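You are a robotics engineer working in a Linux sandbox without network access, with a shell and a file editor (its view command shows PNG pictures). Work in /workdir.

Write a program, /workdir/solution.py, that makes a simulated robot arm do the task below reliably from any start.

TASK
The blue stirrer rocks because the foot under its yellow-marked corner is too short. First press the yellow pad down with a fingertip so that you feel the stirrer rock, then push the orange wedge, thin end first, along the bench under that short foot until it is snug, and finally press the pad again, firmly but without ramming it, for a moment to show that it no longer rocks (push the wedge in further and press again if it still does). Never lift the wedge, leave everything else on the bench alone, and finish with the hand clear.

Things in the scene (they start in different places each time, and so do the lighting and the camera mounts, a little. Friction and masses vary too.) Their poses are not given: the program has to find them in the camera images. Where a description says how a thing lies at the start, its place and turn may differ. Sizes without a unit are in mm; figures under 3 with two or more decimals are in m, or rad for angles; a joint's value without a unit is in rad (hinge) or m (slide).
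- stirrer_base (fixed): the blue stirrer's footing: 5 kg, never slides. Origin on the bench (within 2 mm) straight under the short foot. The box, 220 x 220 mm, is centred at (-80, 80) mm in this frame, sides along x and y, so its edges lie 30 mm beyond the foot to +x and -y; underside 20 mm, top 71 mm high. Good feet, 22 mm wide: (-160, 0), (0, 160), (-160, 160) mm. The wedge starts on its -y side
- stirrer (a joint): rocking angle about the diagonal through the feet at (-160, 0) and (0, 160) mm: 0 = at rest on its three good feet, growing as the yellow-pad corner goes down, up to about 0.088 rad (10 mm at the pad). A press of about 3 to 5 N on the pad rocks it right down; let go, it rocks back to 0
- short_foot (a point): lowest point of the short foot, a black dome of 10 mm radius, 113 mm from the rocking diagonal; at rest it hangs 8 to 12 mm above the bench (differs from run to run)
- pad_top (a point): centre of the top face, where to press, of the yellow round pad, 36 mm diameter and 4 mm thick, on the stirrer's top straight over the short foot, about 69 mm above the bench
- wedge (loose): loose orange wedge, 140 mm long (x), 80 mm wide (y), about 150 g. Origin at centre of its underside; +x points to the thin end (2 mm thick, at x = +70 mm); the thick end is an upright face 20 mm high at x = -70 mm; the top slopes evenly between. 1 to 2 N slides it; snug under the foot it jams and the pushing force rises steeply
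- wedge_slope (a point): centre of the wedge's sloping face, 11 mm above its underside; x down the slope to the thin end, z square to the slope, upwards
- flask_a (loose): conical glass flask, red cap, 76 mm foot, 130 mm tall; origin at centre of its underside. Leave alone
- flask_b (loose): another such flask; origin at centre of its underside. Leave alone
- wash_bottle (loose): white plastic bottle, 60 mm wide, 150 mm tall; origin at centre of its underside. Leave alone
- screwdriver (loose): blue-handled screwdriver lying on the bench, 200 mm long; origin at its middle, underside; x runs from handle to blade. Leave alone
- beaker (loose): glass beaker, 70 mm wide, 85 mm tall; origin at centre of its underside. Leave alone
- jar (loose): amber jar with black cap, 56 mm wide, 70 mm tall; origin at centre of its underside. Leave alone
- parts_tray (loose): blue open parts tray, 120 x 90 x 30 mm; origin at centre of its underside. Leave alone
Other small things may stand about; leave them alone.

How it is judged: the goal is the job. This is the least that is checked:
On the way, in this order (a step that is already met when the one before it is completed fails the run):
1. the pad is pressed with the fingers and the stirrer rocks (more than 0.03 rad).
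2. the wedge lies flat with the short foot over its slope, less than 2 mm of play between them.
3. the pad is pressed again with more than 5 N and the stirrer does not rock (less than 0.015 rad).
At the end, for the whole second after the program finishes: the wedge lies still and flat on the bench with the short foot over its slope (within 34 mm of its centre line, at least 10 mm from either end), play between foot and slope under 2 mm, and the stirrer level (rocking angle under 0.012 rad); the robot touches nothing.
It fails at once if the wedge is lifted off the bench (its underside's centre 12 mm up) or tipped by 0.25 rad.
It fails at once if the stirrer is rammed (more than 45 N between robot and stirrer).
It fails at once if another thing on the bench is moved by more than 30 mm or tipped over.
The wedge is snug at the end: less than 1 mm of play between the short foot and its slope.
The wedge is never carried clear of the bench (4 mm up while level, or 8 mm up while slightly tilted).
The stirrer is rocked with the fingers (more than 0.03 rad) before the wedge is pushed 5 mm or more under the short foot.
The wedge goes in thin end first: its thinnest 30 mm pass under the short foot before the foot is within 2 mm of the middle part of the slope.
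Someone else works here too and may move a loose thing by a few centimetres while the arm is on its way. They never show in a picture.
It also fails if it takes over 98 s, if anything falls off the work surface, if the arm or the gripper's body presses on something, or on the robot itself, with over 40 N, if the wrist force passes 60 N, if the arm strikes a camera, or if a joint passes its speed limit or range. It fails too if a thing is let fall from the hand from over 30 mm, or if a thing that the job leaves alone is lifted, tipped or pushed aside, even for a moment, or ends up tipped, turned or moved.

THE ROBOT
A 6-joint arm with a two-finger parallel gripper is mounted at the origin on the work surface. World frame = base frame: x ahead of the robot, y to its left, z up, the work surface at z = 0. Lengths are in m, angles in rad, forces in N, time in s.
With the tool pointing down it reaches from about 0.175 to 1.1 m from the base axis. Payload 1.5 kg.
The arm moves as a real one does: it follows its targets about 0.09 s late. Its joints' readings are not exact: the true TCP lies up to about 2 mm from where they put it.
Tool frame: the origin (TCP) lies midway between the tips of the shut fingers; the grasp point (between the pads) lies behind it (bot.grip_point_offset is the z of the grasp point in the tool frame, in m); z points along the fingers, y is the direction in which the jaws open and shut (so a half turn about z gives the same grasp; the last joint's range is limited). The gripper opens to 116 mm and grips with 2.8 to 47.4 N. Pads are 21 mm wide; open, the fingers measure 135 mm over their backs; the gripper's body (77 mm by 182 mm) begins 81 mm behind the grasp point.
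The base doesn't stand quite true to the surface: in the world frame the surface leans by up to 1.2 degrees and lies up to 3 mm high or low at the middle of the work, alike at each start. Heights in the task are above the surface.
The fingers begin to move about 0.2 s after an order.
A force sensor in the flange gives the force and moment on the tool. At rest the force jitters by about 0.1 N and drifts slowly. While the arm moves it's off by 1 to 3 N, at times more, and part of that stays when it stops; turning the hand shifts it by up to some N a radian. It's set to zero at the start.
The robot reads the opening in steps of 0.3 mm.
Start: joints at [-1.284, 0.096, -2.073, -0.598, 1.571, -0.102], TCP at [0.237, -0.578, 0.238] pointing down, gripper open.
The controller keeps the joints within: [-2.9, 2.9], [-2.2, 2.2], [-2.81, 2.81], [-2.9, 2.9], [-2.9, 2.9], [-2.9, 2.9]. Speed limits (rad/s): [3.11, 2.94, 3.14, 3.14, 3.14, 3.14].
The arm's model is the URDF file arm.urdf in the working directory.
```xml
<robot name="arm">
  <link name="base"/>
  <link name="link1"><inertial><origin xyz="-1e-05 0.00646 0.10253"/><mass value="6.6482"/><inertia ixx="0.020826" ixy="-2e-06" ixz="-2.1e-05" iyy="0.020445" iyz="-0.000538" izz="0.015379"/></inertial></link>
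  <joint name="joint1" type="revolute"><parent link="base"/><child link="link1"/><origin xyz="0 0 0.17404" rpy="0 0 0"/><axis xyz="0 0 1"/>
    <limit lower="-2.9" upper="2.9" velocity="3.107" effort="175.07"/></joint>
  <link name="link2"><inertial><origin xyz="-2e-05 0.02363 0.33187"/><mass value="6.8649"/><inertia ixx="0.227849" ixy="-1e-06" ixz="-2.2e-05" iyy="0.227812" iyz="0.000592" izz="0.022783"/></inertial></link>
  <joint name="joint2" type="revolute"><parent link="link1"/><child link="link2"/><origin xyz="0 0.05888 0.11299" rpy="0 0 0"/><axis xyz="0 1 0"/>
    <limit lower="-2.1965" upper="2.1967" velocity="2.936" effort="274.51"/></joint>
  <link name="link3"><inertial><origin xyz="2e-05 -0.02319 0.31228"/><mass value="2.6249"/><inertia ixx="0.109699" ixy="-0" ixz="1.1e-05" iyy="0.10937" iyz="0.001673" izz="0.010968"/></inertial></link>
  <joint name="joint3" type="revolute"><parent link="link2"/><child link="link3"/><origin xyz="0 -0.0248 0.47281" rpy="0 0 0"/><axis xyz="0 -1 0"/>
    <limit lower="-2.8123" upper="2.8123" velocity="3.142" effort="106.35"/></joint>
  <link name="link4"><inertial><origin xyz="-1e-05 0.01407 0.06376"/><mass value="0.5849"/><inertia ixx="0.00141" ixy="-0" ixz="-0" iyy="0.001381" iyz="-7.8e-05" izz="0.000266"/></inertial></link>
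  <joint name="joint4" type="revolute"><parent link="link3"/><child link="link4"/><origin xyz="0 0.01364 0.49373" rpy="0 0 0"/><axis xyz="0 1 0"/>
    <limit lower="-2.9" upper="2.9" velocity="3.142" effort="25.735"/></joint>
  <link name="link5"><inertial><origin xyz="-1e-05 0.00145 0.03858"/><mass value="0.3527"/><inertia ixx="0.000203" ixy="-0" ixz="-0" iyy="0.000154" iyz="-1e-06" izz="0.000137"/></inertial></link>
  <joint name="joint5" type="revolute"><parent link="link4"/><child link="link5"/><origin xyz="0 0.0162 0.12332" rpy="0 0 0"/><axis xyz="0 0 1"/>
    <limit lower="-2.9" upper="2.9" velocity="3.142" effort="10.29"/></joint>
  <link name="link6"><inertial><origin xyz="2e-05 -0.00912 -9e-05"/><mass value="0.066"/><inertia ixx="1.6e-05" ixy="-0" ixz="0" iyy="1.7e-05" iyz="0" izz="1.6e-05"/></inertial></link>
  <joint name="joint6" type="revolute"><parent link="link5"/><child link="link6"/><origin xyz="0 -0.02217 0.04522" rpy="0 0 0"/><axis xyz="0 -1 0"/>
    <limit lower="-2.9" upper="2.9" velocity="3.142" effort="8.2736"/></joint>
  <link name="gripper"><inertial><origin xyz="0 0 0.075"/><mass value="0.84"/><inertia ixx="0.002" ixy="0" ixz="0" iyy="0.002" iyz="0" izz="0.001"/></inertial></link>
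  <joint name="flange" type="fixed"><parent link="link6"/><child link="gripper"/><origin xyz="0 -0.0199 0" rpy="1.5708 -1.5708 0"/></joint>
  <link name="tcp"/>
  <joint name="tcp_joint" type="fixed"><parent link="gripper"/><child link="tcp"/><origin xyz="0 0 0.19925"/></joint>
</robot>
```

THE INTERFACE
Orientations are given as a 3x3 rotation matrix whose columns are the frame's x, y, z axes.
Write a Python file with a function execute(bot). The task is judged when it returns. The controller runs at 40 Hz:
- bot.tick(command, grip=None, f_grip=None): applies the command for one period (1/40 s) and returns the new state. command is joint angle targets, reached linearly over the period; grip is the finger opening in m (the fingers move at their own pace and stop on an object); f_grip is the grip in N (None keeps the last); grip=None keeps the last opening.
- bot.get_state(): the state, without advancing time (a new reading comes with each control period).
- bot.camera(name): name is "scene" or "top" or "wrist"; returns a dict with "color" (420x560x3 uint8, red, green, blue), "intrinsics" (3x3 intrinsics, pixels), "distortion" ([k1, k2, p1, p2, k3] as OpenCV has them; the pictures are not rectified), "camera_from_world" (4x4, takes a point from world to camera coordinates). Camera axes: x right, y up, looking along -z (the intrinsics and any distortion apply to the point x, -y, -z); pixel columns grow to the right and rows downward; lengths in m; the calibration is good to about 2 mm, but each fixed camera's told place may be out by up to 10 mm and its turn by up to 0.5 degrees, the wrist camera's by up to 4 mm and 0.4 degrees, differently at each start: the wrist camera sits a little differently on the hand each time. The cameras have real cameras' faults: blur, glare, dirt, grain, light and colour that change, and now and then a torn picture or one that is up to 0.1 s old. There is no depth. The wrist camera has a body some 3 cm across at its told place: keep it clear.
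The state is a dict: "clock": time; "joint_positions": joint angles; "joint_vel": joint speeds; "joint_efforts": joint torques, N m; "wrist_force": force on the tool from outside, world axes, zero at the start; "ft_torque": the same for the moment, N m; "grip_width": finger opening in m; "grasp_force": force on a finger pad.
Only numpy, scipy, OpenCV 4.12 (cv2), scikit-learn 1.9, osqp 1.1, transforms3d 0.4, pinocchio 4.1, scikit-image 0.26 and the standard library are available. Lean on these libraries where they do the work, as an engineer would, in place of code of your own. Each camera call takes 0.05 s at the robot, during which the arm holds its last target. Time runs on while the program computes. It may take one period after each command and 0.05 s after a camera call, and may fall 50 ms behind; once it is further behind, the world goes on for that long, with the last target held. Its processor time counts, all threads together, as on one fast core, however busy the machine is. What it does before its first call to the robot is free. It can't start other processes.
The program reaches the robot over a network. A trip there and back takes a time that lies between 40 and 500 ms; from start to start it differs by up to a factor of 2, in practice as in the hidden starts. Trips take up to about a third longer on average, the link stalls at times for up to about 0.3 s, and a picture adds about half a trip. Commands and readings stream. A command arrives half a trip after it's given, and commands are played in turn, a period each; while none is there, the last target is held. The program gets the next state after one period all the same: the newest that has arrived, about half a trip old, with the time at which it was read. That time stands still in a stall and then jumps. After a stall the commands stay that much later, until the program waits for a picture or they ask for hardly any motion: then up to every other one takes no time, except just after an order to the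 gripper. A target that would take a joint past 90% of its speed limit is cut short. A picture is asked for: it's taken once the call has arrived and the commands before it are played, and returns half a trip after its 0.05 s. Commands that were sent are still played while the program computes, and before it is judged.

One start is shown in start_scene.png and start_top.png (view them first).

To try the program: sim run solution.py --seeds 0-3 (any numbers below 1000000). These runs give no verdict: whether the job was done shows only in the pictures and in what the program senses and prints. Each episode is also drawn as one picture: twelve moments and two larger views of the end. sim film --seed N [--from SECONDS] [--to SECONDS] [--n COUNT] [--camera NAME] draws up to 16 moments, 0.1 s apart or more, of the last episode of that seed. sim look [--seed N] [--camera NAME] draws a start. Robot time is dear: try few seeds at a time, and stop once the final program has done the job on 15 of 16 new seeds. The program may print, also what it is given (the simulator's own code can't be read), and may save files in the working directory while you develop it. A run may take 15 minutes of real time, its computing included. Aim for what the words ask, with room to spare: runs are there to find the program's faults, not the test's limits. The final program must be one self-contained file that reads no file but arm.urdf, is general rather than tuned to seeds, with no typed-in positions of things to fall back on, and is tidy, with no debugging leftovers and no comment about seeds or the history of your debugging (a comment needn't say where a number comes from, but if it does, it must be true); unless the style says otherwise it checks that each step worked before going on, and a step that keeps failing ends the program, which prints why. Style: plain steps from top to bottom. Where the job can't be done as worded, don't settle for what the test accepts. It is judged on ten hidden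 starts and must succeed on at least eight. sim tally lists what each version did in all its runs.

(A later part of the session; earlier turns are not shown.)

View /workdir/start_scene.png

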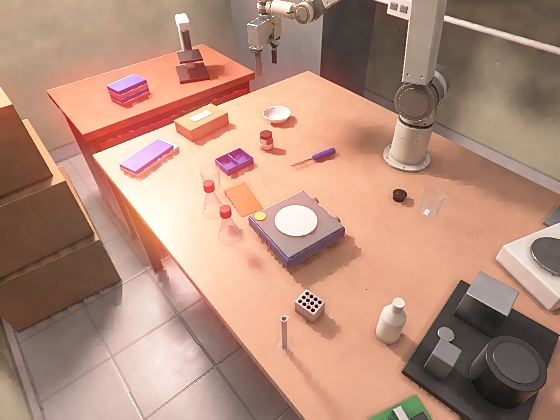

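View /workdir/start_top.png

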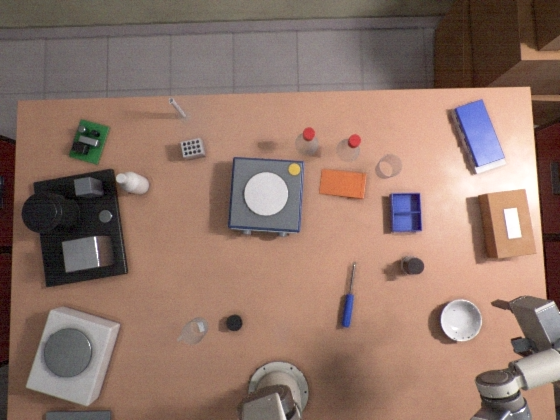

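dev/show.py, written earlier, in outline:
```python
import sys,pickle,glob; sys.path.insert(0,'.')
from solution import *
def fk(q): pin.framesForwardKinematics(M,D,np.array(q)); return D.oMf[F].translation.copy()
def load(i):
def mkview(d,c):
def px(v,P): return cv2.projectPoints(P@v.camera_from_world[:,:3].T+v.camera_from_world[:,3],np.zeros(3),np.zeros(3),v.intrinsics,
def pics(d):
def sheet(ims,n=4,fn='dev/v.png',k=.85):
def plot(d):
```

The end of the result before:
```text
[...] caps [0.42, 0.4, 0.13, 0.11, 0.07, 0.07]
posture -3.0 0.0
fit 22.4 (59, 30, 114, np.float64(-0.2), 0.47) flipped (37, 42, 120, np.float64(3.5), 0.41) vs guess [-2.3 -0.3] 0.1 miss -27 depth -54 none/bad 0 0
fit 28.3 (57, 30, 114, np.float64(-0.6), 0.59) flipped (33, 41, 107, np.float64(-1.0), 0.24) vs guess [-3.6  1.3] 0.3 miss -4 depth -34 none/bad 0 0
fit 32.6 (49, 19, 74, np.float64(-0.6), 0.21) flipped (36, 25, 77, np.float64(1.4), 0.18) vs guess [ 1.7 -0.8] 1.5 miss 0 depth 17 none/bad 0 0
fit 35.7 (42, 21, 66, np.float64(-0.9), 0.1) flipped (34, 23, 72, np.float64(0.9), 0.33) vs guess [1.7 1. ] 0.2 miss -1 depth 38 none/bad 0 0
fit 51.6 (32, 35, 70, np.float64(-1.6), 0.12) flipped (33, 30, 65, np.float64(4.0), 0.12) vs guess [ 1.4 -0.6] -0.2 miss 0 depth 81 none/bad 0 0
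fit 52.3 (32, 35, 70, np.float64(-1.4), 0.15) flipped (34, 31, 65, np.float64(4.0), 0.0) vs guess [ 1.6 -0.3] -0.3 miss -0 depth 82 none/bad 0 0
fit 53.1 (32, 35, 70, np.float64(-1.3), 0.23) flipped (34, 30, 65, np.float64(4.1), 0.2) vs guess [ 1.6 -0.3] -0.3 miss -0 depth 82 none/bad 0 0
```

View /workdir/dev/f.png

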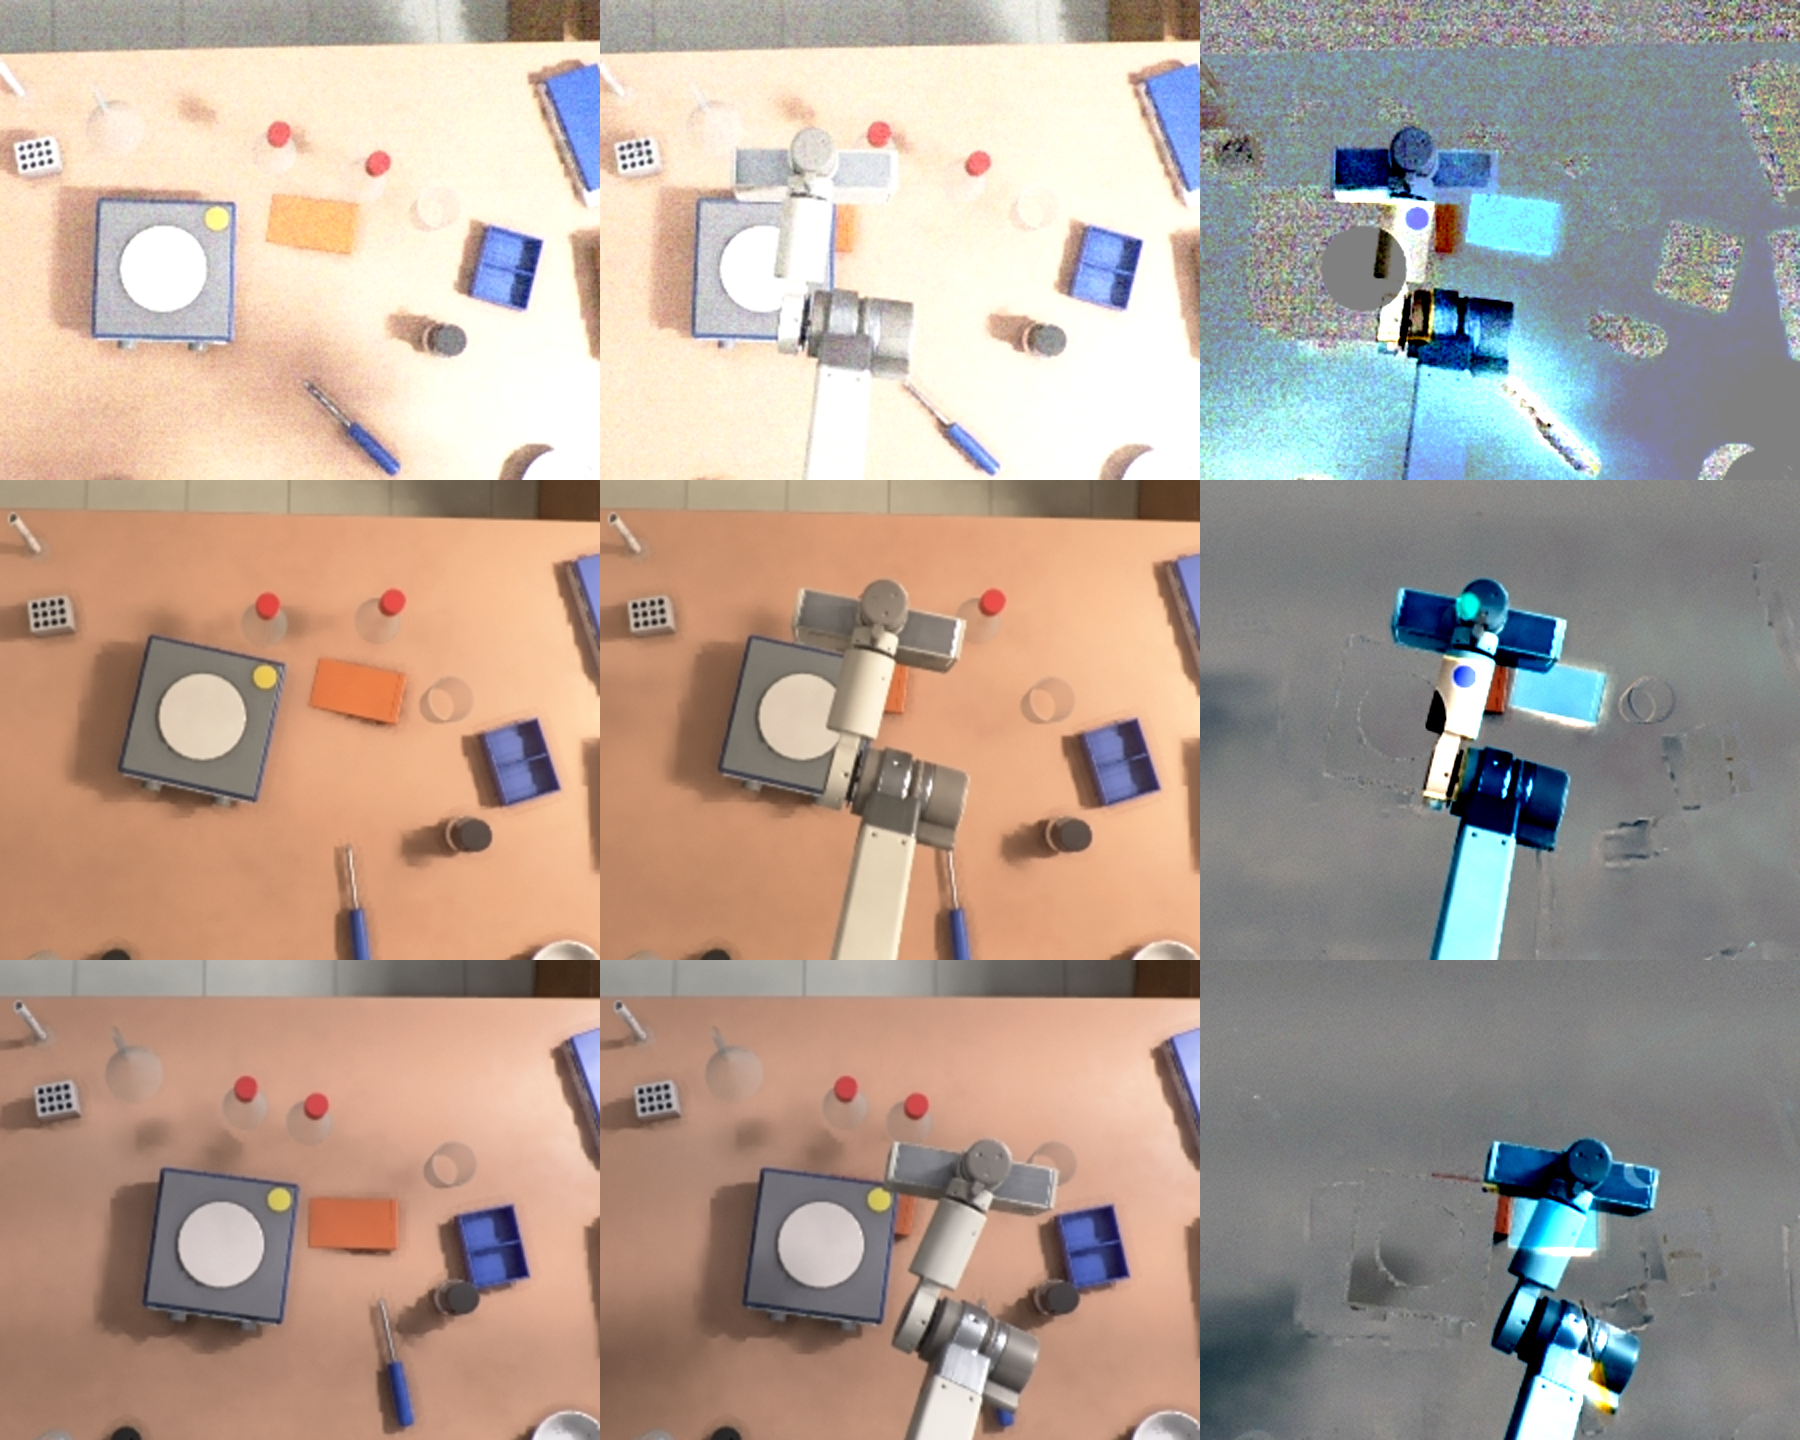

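```bash
cd /workdir; python3 - <<'E'
import sys; sys.path.insert(0,'dev')
from show import *
np.set_printoptions(precision=1)
d=load(-2)
cs=[c for c in d['calls'] if c[0]=='fit_wedge']
w=Wedge(*cs[1][4][1:]); ims=[];ims2=[]
for c in cs[:4]:
    v=mkview(d,c)
    for z,L in((0.002,ims),(.086,ims2)):
        col,A=v.plan(w.heel-.04*unit(w.yaw),z,.075,.00033,w.yaw); im=cv2.merge(col[::-1]); im=np.clip((im-im.mean())*2+128,0,255).astype(np.uint8)
        n=im.shape[0]//2
        for k in range(0,80,10): x=int(n+(40-k)/.33); cv2.line(im,(x,n-5),(x,n+5),(0,0,0))
        L.append(im)
sheet(ims+ims2,4,k=1)
R=rot(-w.yaw)
for i in np.flatnonzero((d['t']>21.5)&(d['t']<32))[::5]: print('%.2f'%d['t'][i],R@(d['cmd'][i,:2]-w.heel)*1e3,R@(d['tip'][i,:2]-w.heel)*1e3,round(d['tip'][i,2]*1e3,1),R@d['f'][i,:2],round(d['f'][i,2],1))
E
```

View /workdir/dev/v.png

```text
21.51 [-13.6 -21. ] [ -7.1 -17.1] 164.7 [0.7 0.7] -1.0
21.65 [-13.6 -21. ] [-13.7 -20.5] 160.7 [1.4 0.5] -0.4
21.77 [-13.6 -21. ] [-14.1 -20.9] 160.8 [1.8 0.9] -0.1
21.89 [-13.6 -21. ] [-14.2 -21.3] 161.1 [1.5 1. ] -0.4
22.02 [-13.6 -21. ] [-14.6 -22.5] 160.4 [1.9 0.8] 0.6
22.15 [-13.6 -21. ] [-15.2 -24.2] 154.8 [1.3 0.5] -0.1
22.27 [-13.6 -21. ] [-15.2 -24.1] 144.0 [0.8 0.3] 0.2
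22.40 [-13.6 -21. ] [-14.5 -22.1] 128.3 [1.6 0.5] 0.2
22.52 [-13.6 -21. ] [-14.2 -21.2] 111.9 [1.3 0.9] 0.4
22.64 [-13.6 -21. ] [-14. -21.] 96.3 [1.1 0.3] 0.9
22.77 [-13.6 -21. ] [-14.  -20.8] 78.9 [1.8 0.3] 0.0
22.90 [-13.6 -21. ] [-13.9 -20.7] 64.1 [1. 0.] -0.2
23.02 [-13.6 -21. ] [-13.9 -20.6] 52.0 [2.2 0.6] -0.3
23.15 [-13.6 -21. ] [-13.9 -20.7] 43.4 [1.6 0.5] 0.6
23.27 [-13.6 -21. ] [-14.  -20.7] 38.6 [ 1.5 -0.1] 0.5
23.39 [-13.6 -21. ] [-14.  -20.8] 36.4 [1.6 0.1] 0.4
24.07 [-14.7 -22.1] [-14.  -20.8] 36.3 [1.4 0.3] 0.5
24.19 [-15.9 -23.2] [-14.  -20.8] 36.3 [1.5 0.4] 0.6
24.32 [-15.9 -23.2] [-14.  -20.9] 36.3 [1.5 0.3] 0.7
24.45 [-15.9 -23.2] [-13.9 -20.7] 35.8 [1.5 0.6] 1.1
24.57 [-15.9 -23.2] [-13.7 -20. ] 33.4 [1.3 0.7] -0.0
24.68 [-15.9 -23.2] [-14.1 -21.1] 33.9 [1.2 0.9] -0.3
24.82 [-15.9 -23.2] [-14.8 -23. ] 35.3 [1.6 1.1] -0.8
24.95 [-15.9 -23.2] [-14.9 -23.4] 35.7 [1.3 1. ] -0.5
25.07 [-15.9 -23.2] [-14.9 -23.3] 35.6 [1.3 0.7] -0.5
25.19 [-15.9 -23.2] [-14.9 -23.3] 35.6 [1.2 0.6] -0.3
25.32 [-15.9 -23.2] [-14.9 -23.3] 35.6 [1.3 0.6] -0.3
25.45 [-15.9 -23.2] [-14.9 -23.3] 35.6 [1.1 0.5] -0.4
25.57 [-15.9 -23.2] [-14.9 -23.3] 35.6 [1.2 0.7] -0.5
25.69 [-15.9 -23.2] [-14.9 -23.3] 35.4 [1.5 0.6] -0.2
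25.81 [-15.9 -23.2] [-14.7 -22.7] 33.0 [1.7 0.9] 0.1
25.94 [-15.9 -23.2] [-14.9 -22.9] 30.5 [1.7 0.8] 0.5
26.07 [-15.9 -23.2] [-15.6 -22.8] 28.4 [1.7 0.5] 0.2
26.20 [-15.9 -23.2] [-15.9 -22.8] 26.4 [1.6 0.5] 0.7
26.32 [-15.9 -23.2] [-15.8 -22.8] 24.5 [1.6 0.4] 0.6
26.44 [-15.9 -23.2] [-15.9 -22.9] 22.8 [1.4 0.8] 0.2
26.57 [-15.9 -23.2] [-16.1 -23.4] 21.3 [1.5 0.7] 0.5
26.69 [-15.9 -23.2] [-16.1 -23.4] 19.4 [1.6 0.8] 0.5
26.82 [-15.9 -23.2] [-16.  -23.3] 17.4 [1.7 0.6] 0.3
26.95 [-15.9 -23.2] [-16.  -23.1] 15.3 [1.2 0. ] 0.5
27.07 [-15.9 -23.2] [-15.9 -23. ] 13.3 [1.4 0.3] 0.2
27.20 [-15.9 -23.2] [-15.9 -22.7] 11.6 [1.3 0.5] -0.1
27.32 [-15.9 -23.2] [-15.9 -23. ] 11.7 [1.2 0.6] 0.1
27.45 [-15.9 -23.2] [-16.1 -23.4] 12.1 [1.3 0.7] -0.1
27.57 [-15.9 -23.2] [-16.1 -23.4] 12.0 [1.1 0.4] -0.2
27.70 [-15.9 -23.2] [-16.1 -23.4] 12.0 [0.9 0.6] -0.3
27.82 [-15.9 -23.2] [-16.1 -23.4] 12.0 [1.2 0.6] -0.3
27.95 [-13.4 -22.9] [-16.1 -23.4] 12.0 [1.  0.7] -0.2
28.07 [-10.3 -22.6] [-16.1 -23.4] 12.0 [1.3 0.5] -0.3
28.20 [ -7.2 -22.3] [-16.1 -23.4] 12.1 [1.2 0.6] -0.2
28.32 [ -4.1 -21.9] [-16.2 -23.6] 12.2 [1.5 0.5] -0.3
28.43 [ -1.  -21.6] [-16. -24.] 12.5 [0.7 0.2] -0.3
28.57 [  2.1 -21.2] [-12.4 -24.8] 12.4 [0.8 0.5] 0.5
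28.70 [  5.2 -20.9] [ -7.  -23.3] 11.8 [0.4 0.2] -0.1
28.82 [  8.3 -20.6] [ -3.  -22.2] 12.0 [0.5 0.2] 0.0
28.95 [ 11.4 -20.2] [  0.9 -21.5] 12.1 [0.6 0.2] -0.4
29.07 [ 14.5 -19.9] [  4.2 -21.1] 12.2 [0.9 0.8] -0.5
29.20 [ 12.5 -20.1] [  7.3 -20.7] 12.2 [0.7 0.4] -0.8
29.32 [  8.9 -20.5] [ 10.2 -20.3] 12.2 [0.9 0.7] -1.1
29.44 [  8.9 -20.5] [ 13.3 -20. ] 12.2 [0.3 0.6] -0.7
29.57 [  8.9 -20.5] [ 14.8 -19.8] 12.2 [0.9 0.5] 0.2
30.25 [  8.8 -20.5] [  8.8 -21.3] 14.1 [1.3 0.4] -0.3
30.38 [  7.4 -20.6] [  8.7 -21.2] 13.6 [1.7 0.5] -0.1
30.50 [  7.3 -19.4] [  8.8 -20.6] 12.6 [1.6 0.6] -0.1
30.62 [  6.7 -12.1] [  8.9 -20.4] 12.2 [1.5 0.6] 0.1
30.75 [ 6.1 -4. ] [  8.  -20.4] 12.1 [1.3 0.6] 0.1
30.88 [ 5.9 -1.8] [  7.1 -20.7] 12.3 [1.7 0.5] 0.1
31.01 [ 5.9 -1.8] [  6.1 -17.8] 11.1 [ 0.9 -0.4] 0.5
31.13 [ 5.9 -1.8] [ 6. -7.] 9.6 [1.7 0.2] 0.6
31.25 [ 5.9 -1.8] [ 6.1 -0.5] 10.2 [1.2 0.8] -0.3
31.38 [ 5.9 -1.8] [ 6.  -0.8] 11.3 [1.4 0.3] 0.2
31.49 [ 5.9 -1.8] [ 5.9 -0.9] 11.3 [1.4 0.3] 0.0
31.63 [ 9.  -1.5] [ 5.8 -1. ] 11.4 [1.5 0.5] -0.2
31.76 [12.1 -1.2] [ 5.8 -1. ] 11.5 [1.6 0.3] 0.1
31.88 [15.2 -0.9] [ 5.9 -1.1] 11.5 [1.5 0.3] -0.2
```

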